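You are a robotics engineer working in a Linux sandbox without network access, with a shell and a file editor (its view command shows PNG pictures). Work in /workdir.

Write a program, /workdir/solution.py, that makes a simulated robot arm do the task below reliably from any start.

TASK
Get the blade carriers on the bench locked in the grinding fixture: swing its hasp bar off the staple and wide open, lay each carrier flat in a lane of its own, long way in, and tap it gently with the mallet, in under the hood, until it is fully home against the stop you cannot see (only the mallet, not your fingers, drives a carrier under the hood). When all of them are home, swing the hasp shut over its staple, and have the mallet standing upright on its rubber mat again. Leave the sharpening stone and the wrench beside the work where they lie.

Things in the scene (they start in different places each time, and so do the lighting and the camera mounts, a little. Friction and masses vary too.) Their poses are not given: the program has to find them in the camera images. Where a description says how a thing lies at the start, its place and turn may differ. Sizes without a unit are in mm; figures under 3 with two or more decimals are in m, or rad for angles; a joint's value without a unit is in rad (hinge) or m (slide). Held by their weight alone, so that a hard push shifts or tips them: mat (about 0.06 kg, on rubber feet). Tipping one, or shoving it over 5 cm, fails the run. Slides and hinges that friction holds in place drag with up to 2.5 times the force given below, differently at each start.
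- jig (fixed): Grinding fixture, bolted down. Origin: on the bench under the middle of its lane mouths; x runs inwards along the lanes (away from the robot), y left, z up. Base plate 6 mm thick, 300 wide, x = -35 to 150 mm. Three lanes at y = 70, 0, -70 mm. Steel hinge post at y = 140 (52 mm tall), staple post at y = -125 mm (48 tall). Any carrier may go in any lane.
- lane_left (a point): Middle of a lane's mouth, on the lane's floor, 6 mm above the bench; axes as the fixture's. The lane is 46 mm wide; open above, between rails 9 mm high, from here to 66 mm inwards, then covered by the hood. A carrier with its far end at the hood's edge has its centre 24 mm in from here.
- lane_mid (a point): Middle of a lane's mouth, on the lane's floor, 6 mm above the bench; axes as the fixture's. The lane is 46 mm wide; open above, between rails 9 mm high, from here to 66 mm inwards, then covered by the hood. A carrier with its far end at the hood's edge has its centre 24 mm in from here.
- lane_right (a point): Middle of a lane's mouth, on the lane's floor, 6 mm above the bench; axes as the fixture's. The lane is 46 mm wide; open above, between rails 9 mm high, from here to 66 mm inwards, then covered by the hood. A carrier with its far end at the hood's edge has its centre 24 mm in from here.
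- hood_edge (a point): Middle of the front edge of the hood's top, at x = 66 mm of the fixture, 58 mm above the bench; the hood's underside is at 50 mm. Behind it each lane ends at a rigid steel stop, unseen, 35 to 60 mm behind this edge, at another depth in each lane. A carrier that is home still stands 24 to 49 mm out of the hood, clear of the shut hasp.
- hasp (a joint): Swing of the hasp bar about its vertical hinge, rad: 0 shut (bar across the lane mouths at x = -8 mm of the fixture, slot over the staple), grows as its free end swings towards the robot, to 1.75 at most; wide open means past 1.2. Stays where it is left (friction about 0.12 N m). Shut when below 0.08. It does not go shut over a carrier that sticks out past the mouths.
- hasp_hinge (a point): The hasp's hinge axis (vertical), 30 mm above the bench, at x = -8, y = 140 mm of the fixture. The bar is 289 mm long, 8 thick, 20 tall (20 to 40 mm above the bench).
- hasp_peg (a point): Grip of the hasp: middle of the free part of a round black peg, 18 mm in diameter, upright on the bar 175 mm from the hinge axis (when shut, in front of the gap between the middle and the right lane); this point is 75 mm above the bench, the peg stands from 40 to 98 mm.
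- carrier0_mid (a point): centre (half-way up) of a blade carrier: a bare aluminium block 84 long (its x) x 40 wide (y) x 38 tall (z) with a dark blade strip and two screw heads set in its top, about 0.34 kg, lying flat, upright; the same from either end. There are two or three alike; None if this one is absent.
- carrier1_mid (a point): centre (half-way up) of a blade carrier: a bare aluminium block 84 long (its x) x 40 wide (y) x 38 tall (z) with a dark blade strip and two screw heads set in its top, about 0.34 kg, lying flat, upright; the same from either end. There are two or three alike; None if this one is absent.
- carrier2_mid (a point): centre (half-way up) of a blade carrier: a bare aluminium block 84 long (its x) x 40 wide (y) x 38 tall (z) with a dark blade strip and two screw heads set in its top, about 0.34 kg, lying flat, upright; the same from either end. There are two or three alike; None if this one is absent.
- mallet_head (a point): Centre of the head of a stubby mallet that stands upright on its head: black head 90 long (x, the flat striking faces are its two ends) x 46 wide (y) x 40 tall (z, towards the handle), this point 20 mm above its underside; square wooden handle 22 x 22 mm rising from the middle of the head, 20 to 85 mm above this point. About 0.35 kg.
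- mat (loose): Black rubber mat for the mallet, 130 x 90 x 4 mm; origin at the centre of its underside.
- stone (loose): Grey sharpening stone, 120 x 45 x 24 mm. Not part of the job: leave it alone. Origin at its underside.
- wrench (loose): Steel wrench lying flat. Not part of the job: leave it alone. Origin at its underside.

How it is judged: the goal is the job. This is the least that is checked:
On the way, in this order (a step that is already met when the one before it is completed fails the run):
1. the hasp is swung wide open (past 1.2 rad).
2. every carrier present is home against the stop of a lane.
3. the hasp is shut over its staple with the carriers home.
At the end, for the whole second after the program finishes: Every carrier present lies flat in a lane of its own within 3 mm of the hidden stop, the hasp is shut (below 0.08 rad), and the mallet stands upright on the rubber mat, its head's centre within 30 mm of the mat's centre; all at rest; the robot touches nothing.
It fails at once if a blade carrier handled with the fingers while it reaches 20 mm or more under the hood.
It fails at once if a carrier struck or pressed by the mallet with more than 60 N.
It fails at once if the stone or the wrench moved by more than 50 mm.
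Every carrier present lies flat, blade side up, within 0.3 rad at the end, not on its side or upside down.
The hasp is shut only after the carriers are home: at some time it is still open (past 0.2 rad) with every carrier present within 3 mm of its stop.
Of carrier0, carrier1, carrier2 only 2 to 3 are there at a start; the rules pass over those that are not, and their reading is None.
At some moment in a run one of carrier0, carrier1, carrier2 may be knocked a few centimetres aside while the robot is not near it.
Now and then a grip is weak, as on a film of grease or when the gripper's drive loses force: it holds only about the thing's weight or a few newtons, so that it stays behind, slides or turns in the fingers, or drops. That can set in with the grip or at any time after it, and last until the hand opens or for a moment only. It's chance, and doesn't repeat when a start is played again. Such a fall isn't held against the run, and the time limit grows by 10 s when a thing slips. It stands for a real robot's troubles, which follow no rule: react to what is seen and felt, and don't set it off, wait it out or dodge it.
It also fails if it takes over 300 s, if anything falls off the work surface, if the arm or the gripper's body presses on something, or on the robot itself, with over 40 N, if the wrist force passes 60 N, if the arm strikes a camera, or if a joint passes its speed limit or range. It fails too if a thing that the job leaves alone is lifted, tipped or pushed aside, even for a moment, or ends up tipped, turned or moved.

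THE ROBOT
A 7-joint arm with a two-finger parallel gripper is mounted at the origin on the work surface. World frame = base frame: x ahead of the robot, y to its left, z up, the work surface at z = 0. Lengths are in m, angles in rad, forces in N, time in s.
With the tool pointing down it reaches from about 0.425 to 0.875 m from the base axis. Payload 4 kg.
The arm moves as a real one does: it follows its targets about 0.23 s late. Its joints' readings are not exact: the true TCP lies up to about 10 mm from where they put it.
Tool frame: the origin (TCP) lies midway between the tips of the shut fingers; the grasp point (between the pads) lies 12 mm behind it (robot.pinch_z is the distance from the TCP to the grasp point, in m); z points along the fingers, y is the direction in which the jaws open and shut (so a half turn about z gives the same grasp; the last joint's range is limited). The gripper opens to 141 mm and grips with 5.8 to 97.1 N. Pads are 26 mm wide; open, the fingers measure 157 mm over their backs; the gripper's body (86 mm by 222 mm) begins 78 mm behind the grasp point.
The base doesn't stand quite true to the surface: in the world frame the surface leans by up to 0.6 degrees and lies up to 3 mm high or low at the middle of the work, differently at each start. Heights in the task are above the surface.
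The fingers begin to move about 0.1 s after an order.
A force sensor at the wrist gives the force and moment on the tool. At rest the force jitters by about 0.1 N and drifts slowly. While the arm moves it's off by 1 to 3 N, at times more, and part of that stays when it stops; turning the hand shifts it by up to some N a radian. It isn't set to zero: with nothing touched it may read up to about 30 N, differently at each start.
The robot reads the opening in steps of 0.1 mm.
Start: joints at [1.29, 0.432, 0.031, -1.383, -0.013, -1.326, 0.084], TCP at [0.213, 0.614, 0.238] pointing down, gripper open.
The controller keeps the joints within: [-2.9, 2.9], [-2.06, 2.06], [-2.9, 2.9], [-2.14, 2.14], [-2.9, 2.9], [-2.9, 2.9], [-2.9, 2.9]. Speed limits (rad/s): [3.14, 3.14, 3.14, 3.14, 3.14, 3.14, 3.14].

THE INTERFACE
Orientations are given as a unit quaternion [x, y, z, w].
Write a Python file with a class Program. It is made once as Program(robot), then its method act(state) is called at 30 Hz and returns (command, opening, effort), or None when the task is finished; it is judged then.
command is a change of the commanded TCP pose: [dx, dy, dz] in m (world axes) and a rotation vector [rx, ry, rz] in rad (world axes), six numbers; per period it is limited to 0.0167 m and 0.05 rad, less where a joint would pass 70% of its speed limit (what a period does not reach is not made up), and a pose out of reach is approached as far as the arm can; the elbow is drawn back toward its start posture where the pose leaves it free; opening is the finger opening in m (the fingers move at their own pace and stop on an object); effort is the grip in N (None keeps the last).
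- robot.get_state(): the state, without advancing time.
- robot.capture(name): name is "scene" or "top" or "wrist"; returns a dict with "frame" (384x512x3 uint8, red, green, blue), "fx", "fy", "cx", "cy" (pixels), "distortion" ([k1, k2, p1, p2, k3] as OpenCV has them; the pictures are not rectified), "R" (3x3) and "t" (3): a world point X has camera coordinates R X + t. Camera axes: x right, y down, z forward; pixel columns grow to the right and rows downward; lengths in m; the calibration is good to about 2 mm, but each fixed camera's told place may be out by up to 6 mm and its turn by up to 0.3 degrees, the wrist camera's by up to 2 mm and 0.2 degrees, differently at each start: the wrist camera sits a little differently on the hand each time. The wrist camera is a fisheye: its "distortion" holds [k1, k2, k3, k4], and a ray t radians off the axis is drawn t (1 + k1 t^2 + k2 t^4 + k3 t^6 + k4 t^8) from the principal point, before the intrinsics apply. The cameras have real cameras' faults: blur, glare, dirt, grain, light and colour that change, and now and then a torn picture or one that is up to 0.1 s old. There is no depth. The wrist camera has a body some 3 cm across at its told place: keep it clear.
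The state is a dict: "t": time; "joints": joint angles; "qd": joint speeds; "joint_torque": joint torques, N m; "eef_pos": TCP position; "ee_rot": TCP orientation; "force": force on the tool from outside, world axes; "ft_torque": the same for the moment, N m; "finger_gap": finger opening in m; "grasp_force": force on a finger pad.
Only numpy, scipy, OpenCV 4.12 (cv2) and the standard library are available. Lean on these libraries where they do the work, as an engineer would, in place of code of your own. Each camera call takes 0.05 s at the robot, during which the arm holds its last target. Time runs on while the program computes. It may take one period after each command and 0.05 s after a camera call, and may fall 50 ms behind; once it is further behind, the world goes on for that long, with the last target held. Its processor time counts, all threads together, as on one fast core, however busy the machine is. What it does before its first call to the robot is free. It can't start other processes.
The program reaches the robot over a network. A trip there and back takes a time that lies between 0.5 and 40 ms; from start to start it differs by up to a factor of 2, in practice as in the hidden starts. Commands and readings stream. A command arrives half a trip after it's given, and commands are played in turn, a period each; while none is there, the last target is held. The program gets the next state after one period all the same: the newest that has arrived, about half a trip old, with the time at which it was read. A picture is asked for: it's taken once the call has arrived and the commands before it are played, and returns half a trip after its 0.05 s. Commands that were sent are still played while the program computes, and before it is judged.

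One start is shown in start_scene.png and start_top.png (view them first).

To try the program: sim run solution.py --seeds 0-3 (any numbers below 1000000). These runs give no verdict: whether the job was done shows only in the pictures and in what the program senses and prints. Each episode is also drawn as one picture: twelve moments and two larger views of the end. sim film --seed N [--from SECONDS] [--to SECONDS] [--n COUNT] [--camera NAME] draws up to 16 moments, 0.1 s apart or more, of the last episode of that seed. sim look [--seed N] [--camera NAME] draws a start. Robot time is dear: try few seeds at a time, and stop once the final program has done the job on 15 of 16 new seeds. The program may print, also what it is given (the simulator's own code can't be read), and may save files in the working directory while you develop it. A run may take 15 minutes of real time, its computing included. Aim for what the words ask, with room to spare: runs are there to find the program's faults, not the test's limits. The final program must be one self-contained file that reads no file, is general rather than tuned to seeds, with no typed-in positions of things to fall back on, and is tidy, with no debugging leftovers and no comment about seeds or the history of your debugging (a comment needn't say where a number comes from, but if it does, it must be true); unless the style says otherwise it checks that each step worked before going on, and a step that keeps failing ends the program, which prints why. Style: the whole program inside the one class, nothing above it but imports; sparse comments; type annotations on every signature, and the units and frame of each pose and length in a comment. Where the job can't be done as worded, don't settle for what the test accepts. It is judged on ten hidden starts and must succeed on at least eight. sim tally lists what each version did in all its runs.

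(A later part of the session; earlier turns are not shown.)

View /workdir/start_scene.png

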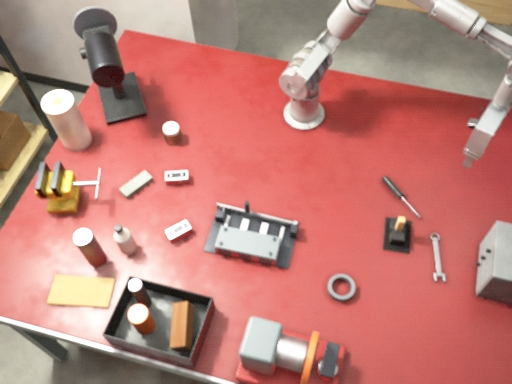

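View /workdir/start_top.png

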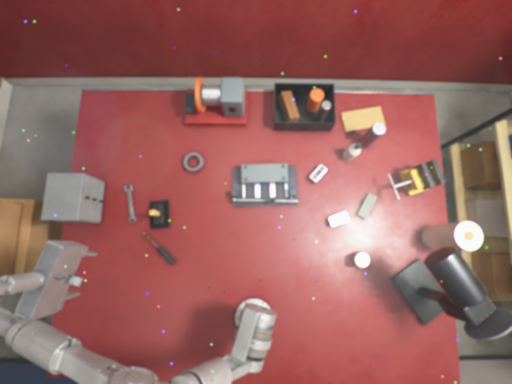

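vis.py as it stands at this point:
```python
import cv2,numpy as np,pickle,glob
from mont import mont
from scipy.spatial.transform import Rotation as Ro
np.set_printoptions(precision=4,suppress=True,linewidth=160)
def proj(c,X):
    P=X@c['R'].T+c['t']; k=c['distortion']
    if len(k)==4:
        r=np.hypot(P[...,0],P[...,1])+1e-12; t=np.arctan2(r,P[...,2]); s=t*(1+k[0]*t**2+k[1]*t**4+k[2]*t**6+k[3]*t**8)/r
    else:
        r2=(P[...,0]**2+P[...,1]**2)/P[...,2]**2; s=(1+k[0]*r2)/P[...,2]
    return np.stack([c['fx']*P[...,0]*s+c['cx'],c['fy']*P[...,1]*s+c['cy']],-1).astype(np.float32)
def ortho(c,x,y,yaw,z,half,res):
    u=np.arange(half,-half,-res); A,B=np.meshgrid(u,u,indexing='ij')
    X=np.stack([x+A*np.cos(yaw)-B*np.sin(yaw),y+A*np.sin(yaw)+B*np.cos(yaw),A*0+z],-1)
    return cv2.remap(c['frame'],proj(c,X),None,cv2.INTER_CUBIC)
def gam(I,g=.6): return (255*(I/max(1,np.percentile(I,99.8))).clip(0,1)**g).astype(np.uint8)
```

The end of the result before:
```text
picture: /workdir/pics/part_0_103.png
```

```bash
cd /workdir; sim run solution.py --seeds 104-109 > f2.txt; grep -vE 'laid in|drawn|printed' f2.txt
```

```text
seed 104: ran (147.62 s, 2.62 s of it while the program computed)
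  peaks (forces smoothed over 0.04 s; joint_speed as a share of its limit): {'wrist_N': 13.48, 'joint_speed': 0.4}
    Found the fixture, the mat and 2 carriers
    Hasp swung to 1.50 rad
    Lane 0 home: rear end at 30 mm, last blow 11 N
    Lane 2 home: rear end at 37 mm, last blow 10 N
    Mallet stands 1 mm from the middle of its mat
    Hasp swung to -0.01 rad
    Done: 2 carriers home, hasp seen at 0.002 rad
seed 105: ran (208.1 s, 2.58 s of it while the program computed)
  peaks (forces smoothed over 0.04 s; joint_speed as a share of its limit): {'wrist_N': 13.94, 'joint_speed': 0.47}
    Found the fixture, the mat and 3 carriers
    Hasp swung to 1.50 rad
    At 113 s, locking the carriers in: the mallet is slipping in the fingers
    Lane 0 home: rear end at 30 mm, last blow 11 N
    Lane 1 home: rear end at 22 mm, last blow 11 N
    Lane 2 home: rear end at 39 mm, last blow 10 N
    Mallet stands 1 mm from the middle of its mat
    Hasp swung to -0.00 rad
    Done: 3 carriers home, hasp seen at -0.002 rad
seed 106: ran (143.21 s, 4.01 s of it while the program computed)
  peaks (forces smoothed over 0.04 s; joint_speed as a share of its limit): {'wrist_N': 11.13, 'joint_speed': 0.38}
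    Found the fixture, the mat and 2 carriers
    Hasp swung to 1.50 rad
    Lane 0 home: rear end at 29 mm, last blow 10 N
    Lane 2 home: rear end at 37 mm, last blow 11 N
    Mallet stands 0 mm from the middle of its mat
    Hasp swung to -0.00 rad
    Done: 2 carriers home, hasp seen at -0.002 rad
seed 107: ran (151.34 s, 2.57 s of it while the program computed)
  peaks (forces smoothed over 0.04 s; joint_speed as a share of its limit): {'wrist_N': 11.11, 'joint_speed': 0.39}
    Found the fixture, the mat and 2 carriers
    Hasp swung to 1.50 rad
    Lane 0 home: rear end at 30 mm, last blow 10 N
    Lane 2 home: rear end at 37 mm, last blow 9 N
    Mallet stands 2 mm from the middle of its mat
    Hasp swung to -0.01 rad
    Done: 2 carriers home, hasp seen at -0.002 rad
seed 108: ran (177.57 s, 2.44 s of it while the program computed)
  peaks (forces smoothed over 0.04 s; joint_speed as a share of its limit): {'wrist_N': 10.74, 'joint_speed': 0.41}
    Found the fixture, the mat and 3 carriers
    Hasp swung to 1.50 rad
    Lane 0 home: rear end at 30 mm, last blow 10 N
    Lane 1 home: rear end at 22 mm, last blow 11 N
    Lane 2 home: rear end at 37 mm, last blow 9 N
    Mallet stands 12 mm from the middle of its mat
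    Hasp swung to -0.00 rad
    Done: 3 carriers home, hasp seen at -0.002 rad
seed 109: ran (183.06 s, 2.57 s of it while the program computed)
  peaks (forces smoothed over 0.04 s; joint_speed as a share of its limit): {'wrist_N': 10.98, 'joint_speed': 0.45}
    Found the fixture, the mat and 3 carriers
    Hasp swung to 1.11 rad
    Hasp swung to 1.50 rad
    Lane 0 home: rear end at 31 mm, last blow 9 N
    Lane 1 home: rear end at 22 mm, last blow 9 N
    Lane 2 home: rear end at 38 mm, last blow 10 N
    Mallet stands 0 mm from the middle of its mat
    Hasp swung to -0.00 rad
    Done: 3 carriers home, hasp seen at 0.002 rad
6 run
```

```bash
cd /workdir; sim run solution.py --seeds 110-115 > f3.txt; grep -vE 'laid in|drawn|printed' f3.txt; python3 -c "
from vis import *
for k in (0,1):
  I=[]
  for s in range(100+8*k,108+8*k):
    im=cv2.imread(glob.glob(f'pics/film_*_{s}.png')[0])[...,::-1]
    a=np.hstack([im[675:1005,:600],im[740:1070,680:1130]]).copy(); cv2.putText(a,str(s),(250,315),0,1,(255,255,0),2); I.append(a)
  mont(I,f'pics/m{k}.png',2)
"; sim tally | tail -4
```

View /workdir/pics/m0.png

View /workdir/pics/m1.png

```text
seed 110: ran (176.47 s, 2.62 s of it while the program computed)
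  peaks (forces smoothed over 0.04 s; joint_speed as a share of its limit): {'wrist_N': 13.25, 'joint_speed': 0.39}
    Found the fixture, the mat and 3 carriers
    Hasp swung to 1.50 rad
    Lane 0 home: rear end at 29 mm, last blow 9 N
    Lane 1 home: rear end at 21 mm, last blow 9 N
    Lane 2 home: rear end at 37 mm, last blow 9 N
    Mallet stands 1 mm from the middle of its mat
    Hasp swung to -0.00 rad
    Done: 3 carriers home, hasp seen at 0.002 rad
seed 111: ran (173.9 s, 2.86 s of it while the program computed)
  peaks (forces smoothed over 0.04 s; joint_speed as a share of its limit): {'wrist_N': 13.05, 'joint_speed': 0.4}
    Found the fixture, the mat and 3 carriers
    Hasp swung to 1.50 rad
    Lane 0 home: rear end at 31 mm, last blow 11 N
    Lane 1 home: rear end at 22 mm, last blow 11 N
    Lane 2 home: rear end at 37 mm, last blow 10 N
    Mallet stands 1 mm from the middle of its mat
    Hasp swung to -0.01 rad
    Done: 3 carriers home, hasp seen at 0.002 rad
seed 112: ran (149.25 s, 2.06 s of it while the program computed)
  peaks (forces smoothed over 0.04 s; joint_speed as a share of its limit): {'wrist_N': 11.96, 'joint_speed': 0.4}
    Found the fixture, the mat and 2 carriers
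    Hasp swung to 1.50 rad
    Lane 0 home: rear end at 30 mm, last blow 11 N
    Lane 2 home: rear end at 37 mm, last blow 10 N
    Mallet stands 0 mm from the middle of its mat
    Hasp swung to 0.00 rad
    Done: 2 carriers home, hasp seen at -0.002 rad
seed 113: ran (143.96 s, 3.0 s of it while the program computed)
  peaks (forces smoothed over 0.04 s; joint_speed as a share of its limit): {'wrist_N': 10.24, 'joint_speed': 0.38}
    Found the fixture, the mat and 2 carriers
    Hasp swung to 1.50 rad
    Lane 1 home: rear end at 22 mm, last blow 9 N
    Lane 2 home: rear end at 37 mm, last blow 9 N
    Mallet stands 1 mm from the middle of its mat
    Hasp swung to -0.01 rad
    Done: 2 carriers home, hasp seen at -0.002 rad
seed 114: ran (144.2 s, 2.77 s of it while the program computed)
  peaks (forces smoothed over 0.04 s; joint_speed as a share of its limit): {'wrist_N': 12.2, 'joint_speed': 0.41}
    Found the fixture, the mat and 2 carriers
    Hasp swung to 1.50 rad
    Lane 0 home: rear end at 30 mm, last blow 10 N
    Lane 2 home: rear end at 37 mm, last blow 10 N
    Mallet stands 0 mm from the middle of its mat
    Hasp swung to -0.00 rad
    Done: 2 carriers home, hasp seen at -0.002 rad
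seed 115: ran (177.64 s, 3.43 s of it while the program computed)
  peaks (forces smoothed over 0.04 s; joint_speed as a share of its limit): {'wrist_N': 14.76, 'joint_speed': 0.46}
    Found the fixture, the mat and 3 carriers
    Hasp swung to 1.50 rad
    Lane 0 home: rear end at 30 mm, last blow 10 N
    Lane 1 home: rear end at 22 mm, last blow 10 N
    Lane 2 home: rear end at 37 mm, last blow 11 N
    Mallet stands 0 mm from the middle of its mat
    Hasp swung to -0.00 rad
    Done: 3 carriers home, hasp seen at -0.002 rad
6 run
version 9, injA.py: 1 runs, on seeds 15; peak wrist force 43 N, highest fall 38 mm, largest shift of a thing to be left alone 0 mm
version 10, dev.py: 3 runs, on seeds 17-19; peak wrist force 14 N, highest fall 0 mm, largest shift of a thing to be left alone 0 mm
version 11, injB.py: 1 runs, on seeds 16; peak wrist force 11 N, highest fall 48 mm, largest shift of a thing to be left alone 0 mm
version 12, solution.py as it stands: 16 runs, on seeds 100-115; peak wrist force 15 N, highest fall 0 mm, largest shift of a thing to be left alone 0 mm
```

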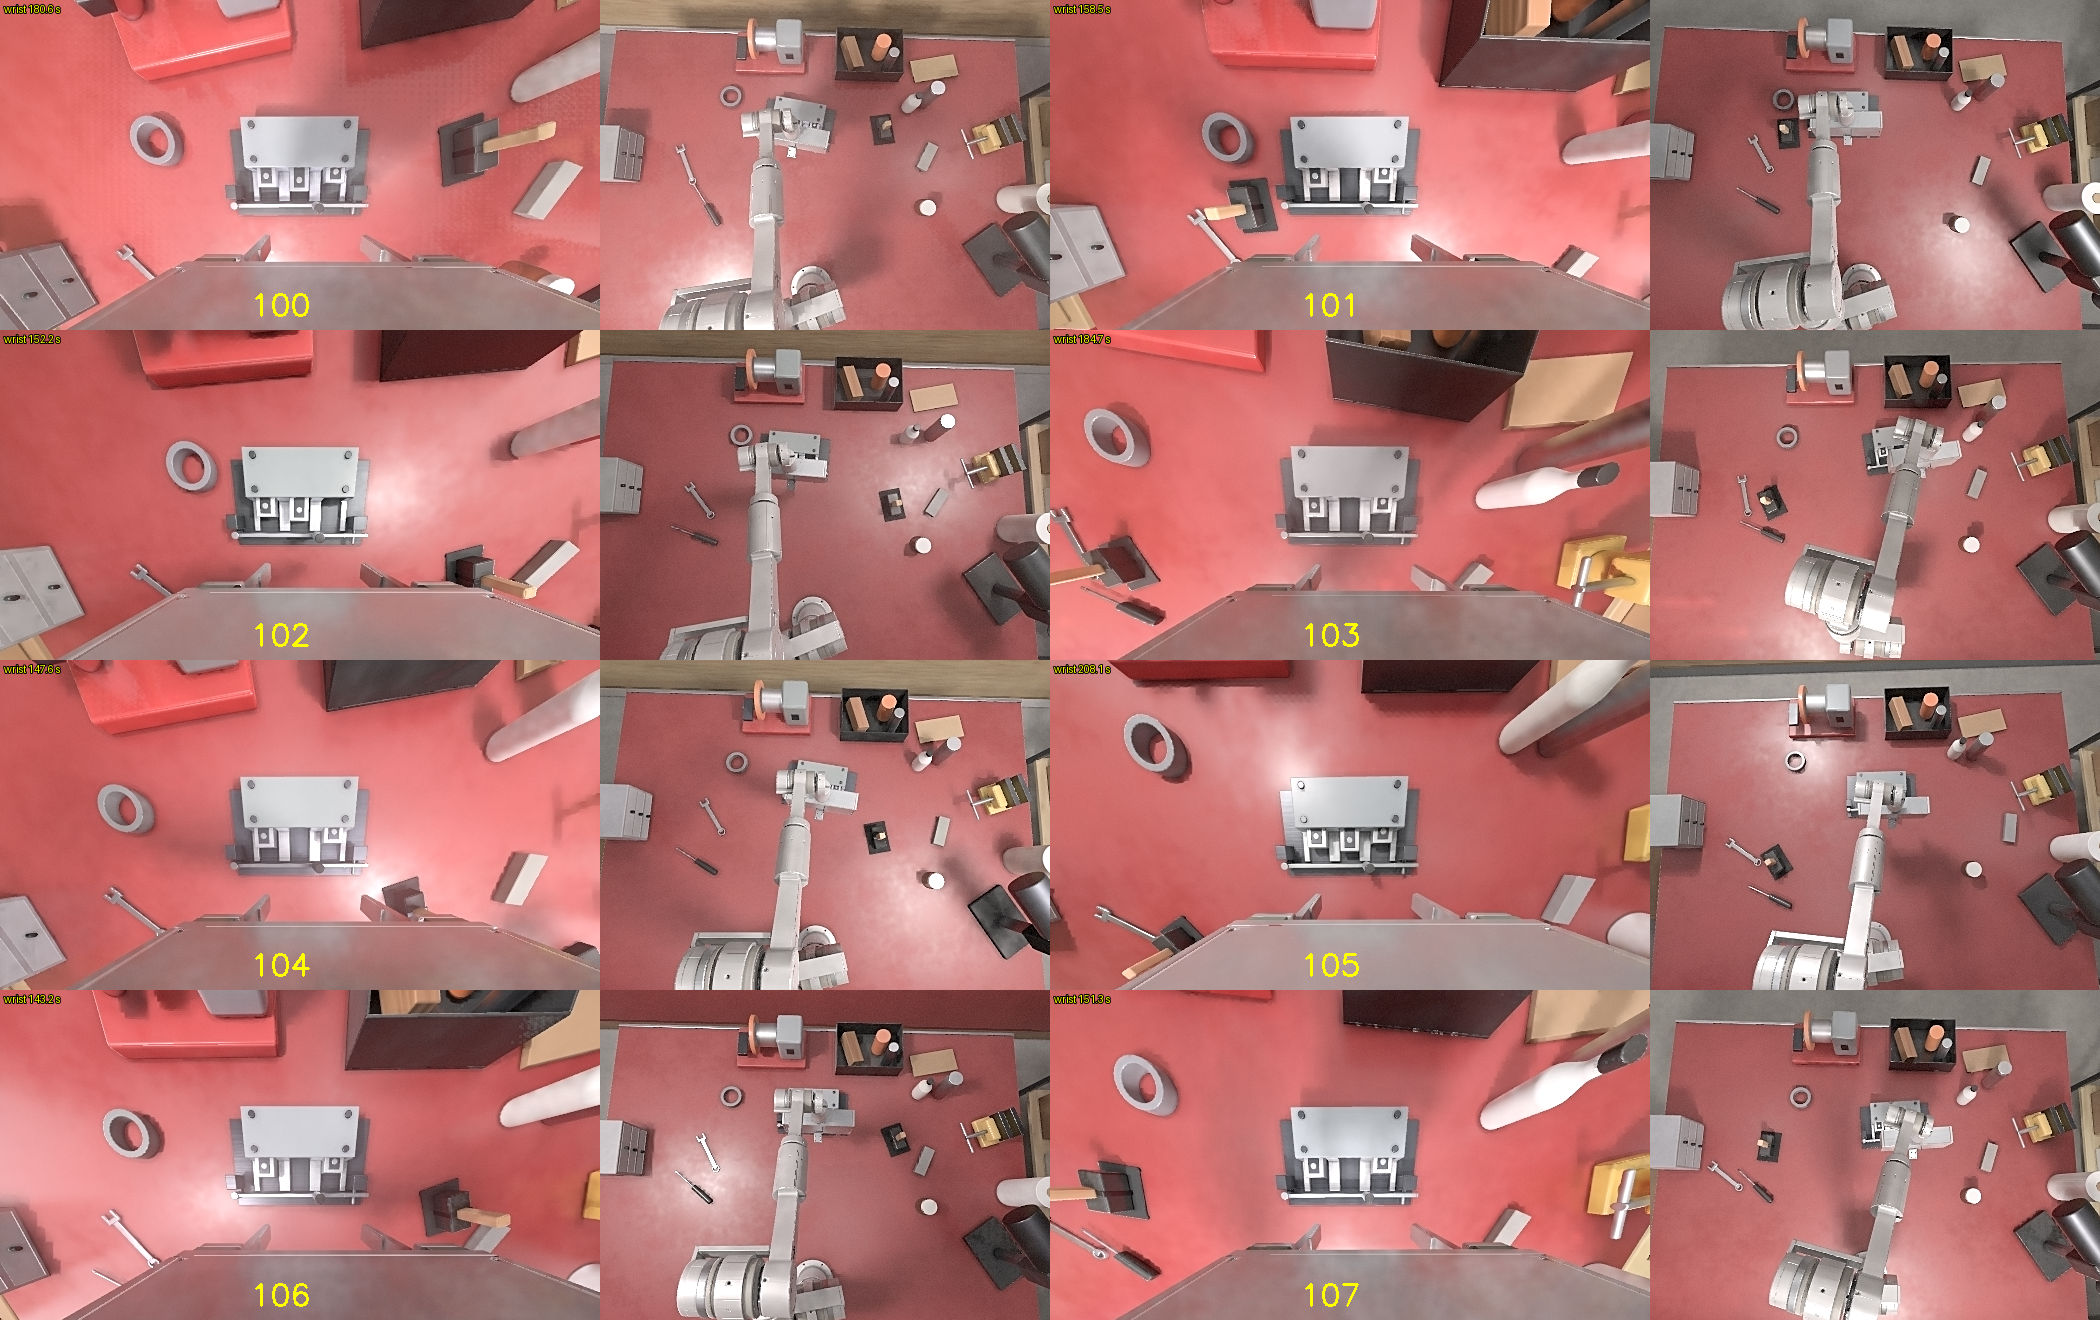

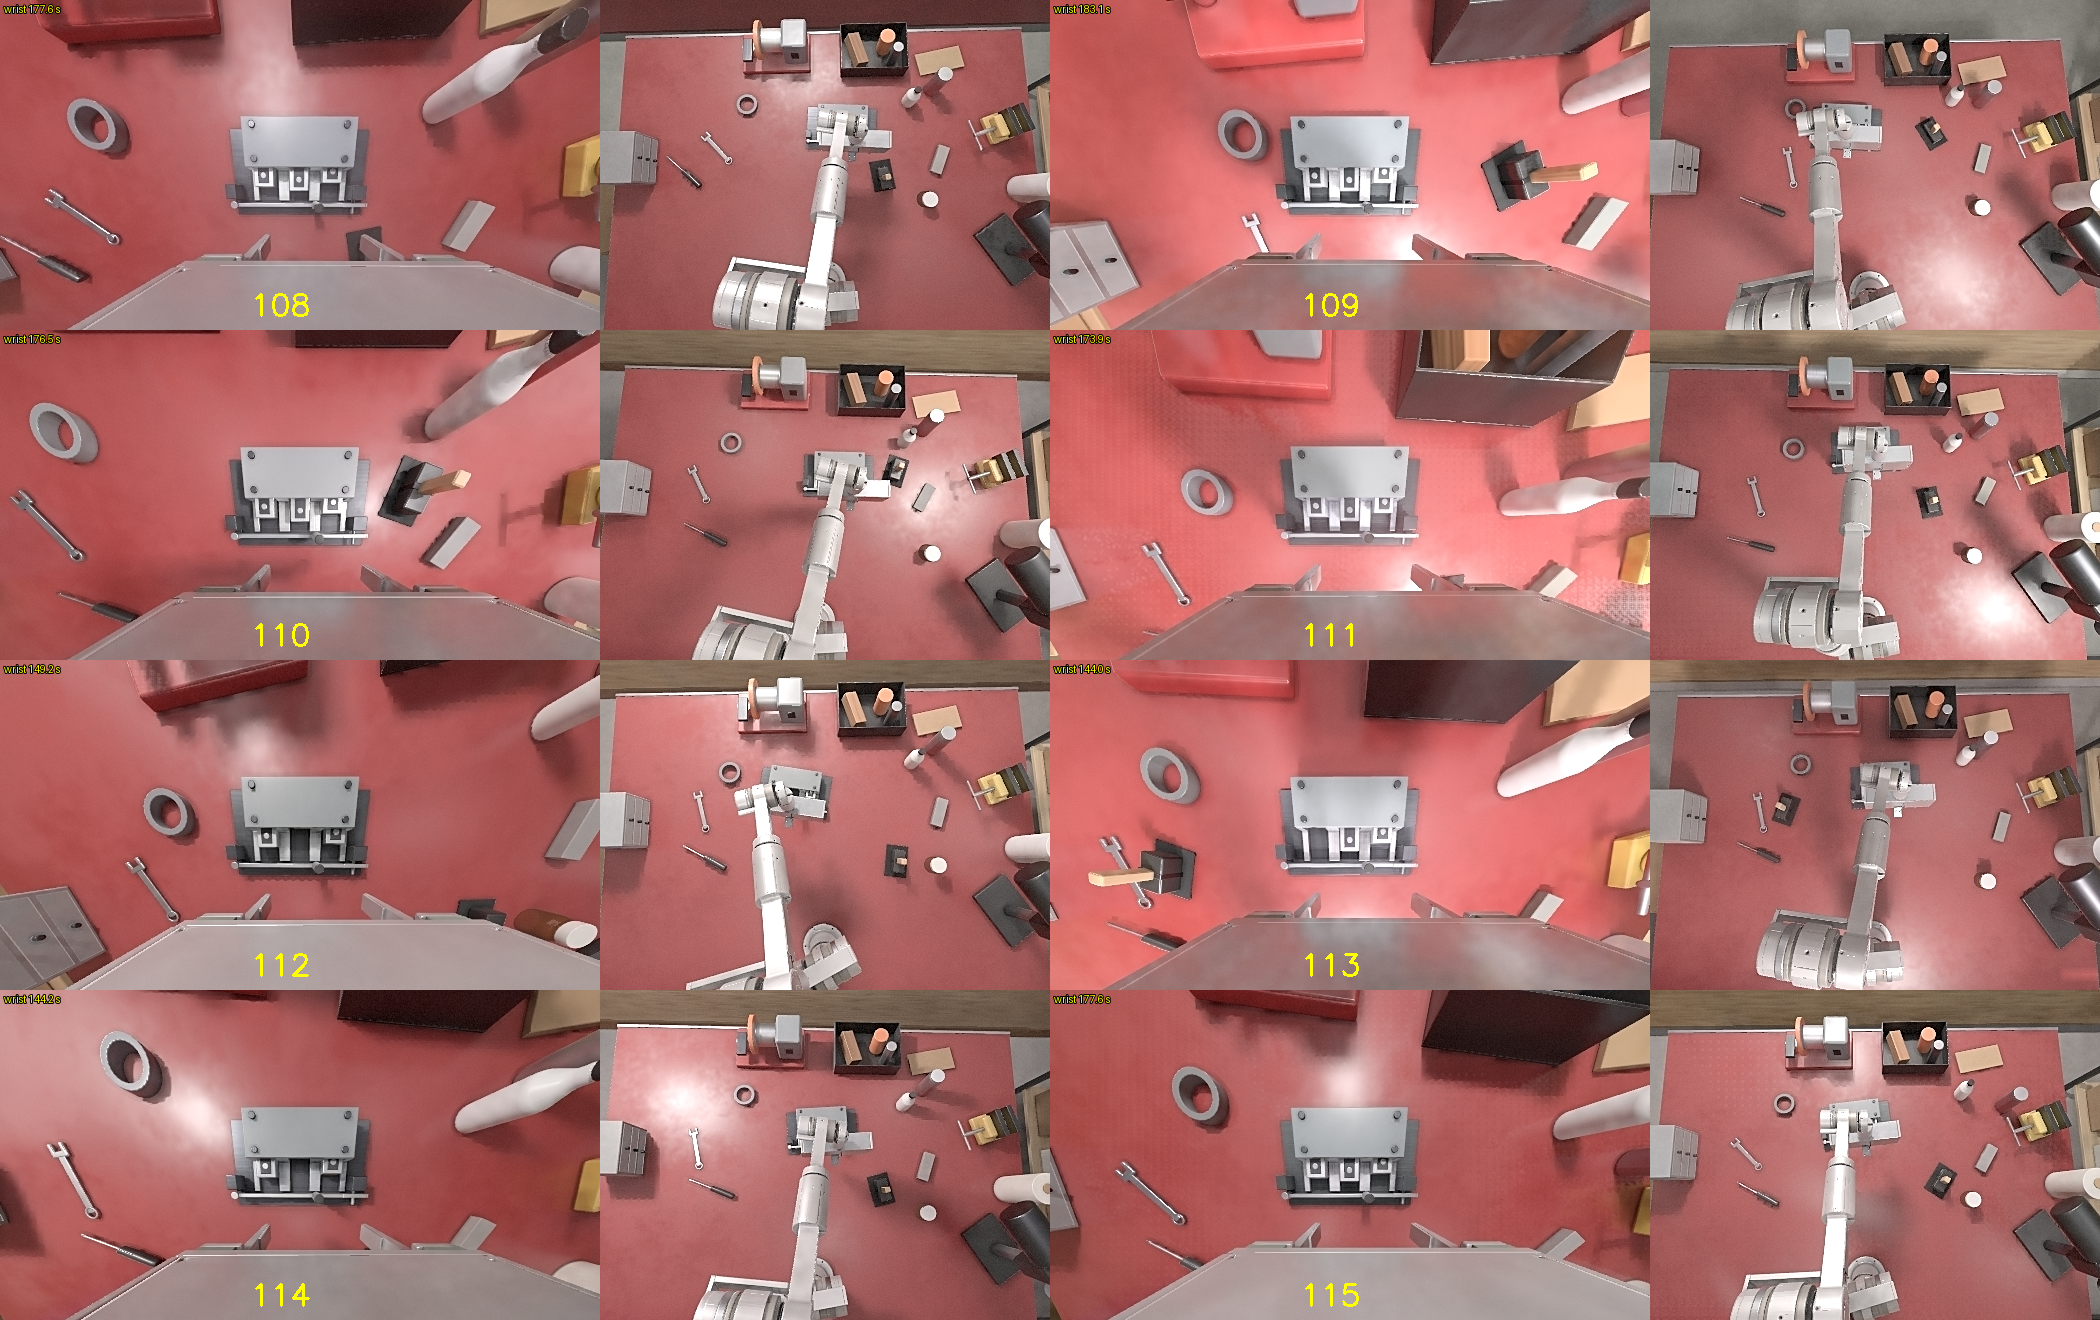

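```bash
cd /workdir; cp $(ls pics/film_*_108.png) pics/m.png; grep -nE 'DBG|seed|open\(' solution.py; sim tally | cut -c1-150
```

View /workdir/pics/m.png

```text
version 1, probe.py: 1 runs, on seeds 1; peak wrist force 1 N, highest fall 0 mm, largest shift of a thing to be left alone 0 mm
version 2, probe.py: 2 runs, on seeds 1-2; peak wrist force 3 N, highest fall 0 mm, largest shift of a thing to be left alone 0 mm
version 3, dev.py: 1 runs, on seeds 2; peak wrist force 58 N, highest fall 0 mm, largest shift of a thing to be left alone 0 mm
version 4, dev.py: 4 runs, on seeds 9-12; peak wrist force 43 N, highest fall 0 mm, largest shift of a thing to be left alone 0 mm
version 5, dev.py: 4 runs, on seeds 9,12-14; peak wrist force 14 N, highest fall 0 mm, largest shift of a thing to be left alone 0 mm
version 6, injB.py: 1 runs, on seeds 16; peak wrist force 15 N, highest fall 57 mm, largest shift of a thing to be left alone 0 mm
version 7, injA.py: 1 runs, on seeds 15; peak wrist force 33 N, highest fall 47 mm, largest shift of a thing to be left alone 0 mm
version 8, injB.py: 1 runs, on seeds 16; peak wrist force 48 N, highest fall 11 mm, largest shift of a thing to be left alone 0 mm
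version 9, injA.py: 1 runs, on seeds 15; peak wrist force 43 N, highest fall 38 mm, largest shift of a thing to be left alone 0 mm
version 10, dev.py: 3 runs, on seeds 17-19; peak wrist force 14 N, highest fall 0 mm, largest shift of a thing to be left alone 0 mm
version 11, injB.py: 1 runs, on seeds 16; peak wrist force 11 N, highest fall 48 mm, largest shift of a thing to be left alone 0 mm
version 12, solution.py as it stands: 16 runs, on seeds 100-115; peak wrist force 15 N, highest fall 0 mm, largest shift of a thing to be left alone 0
```

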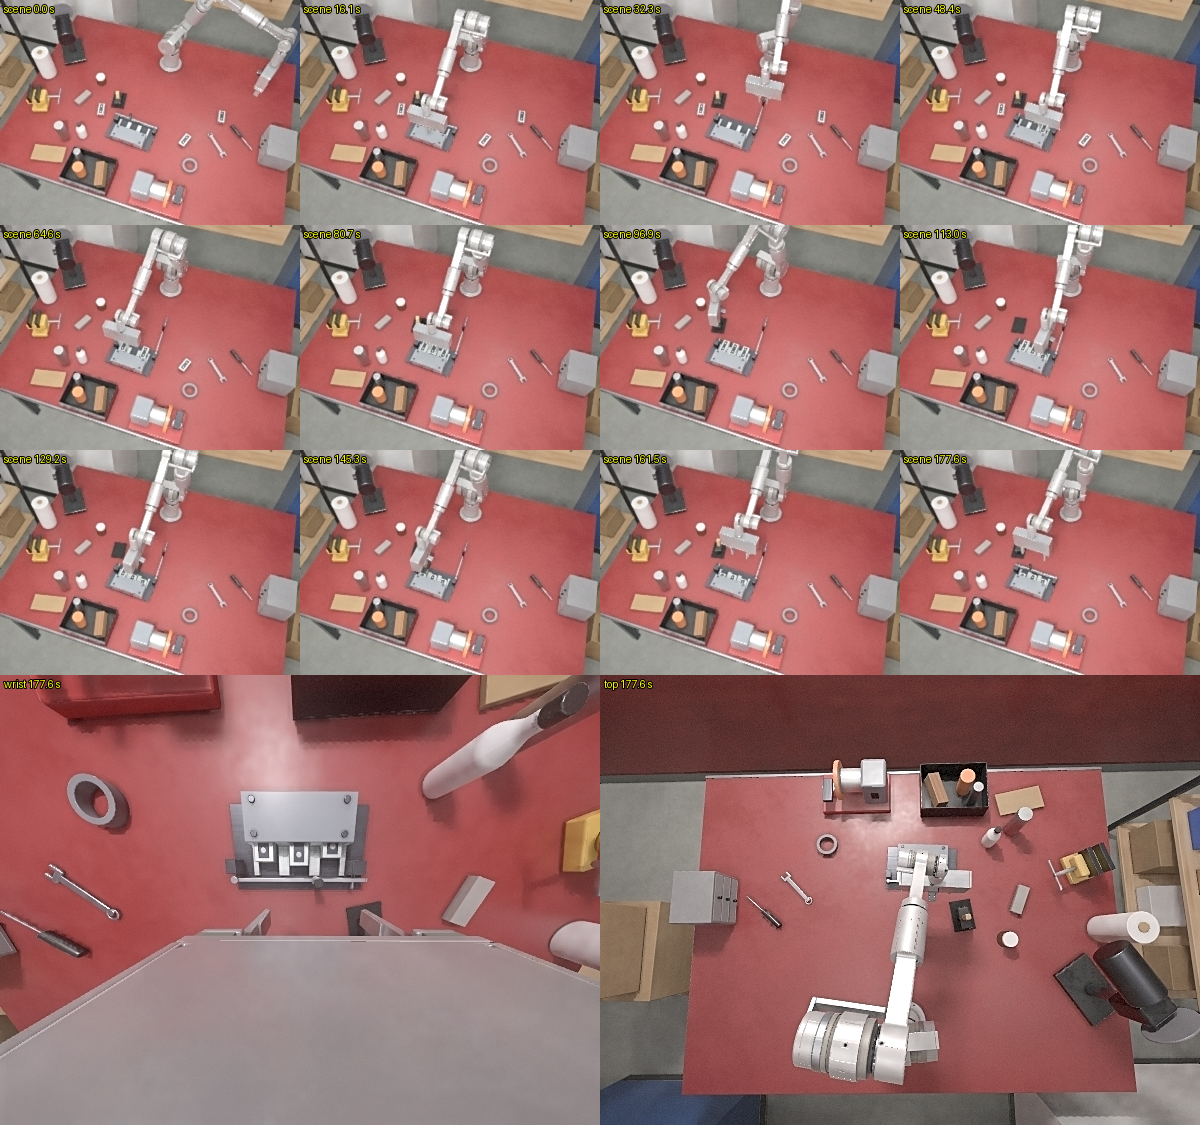

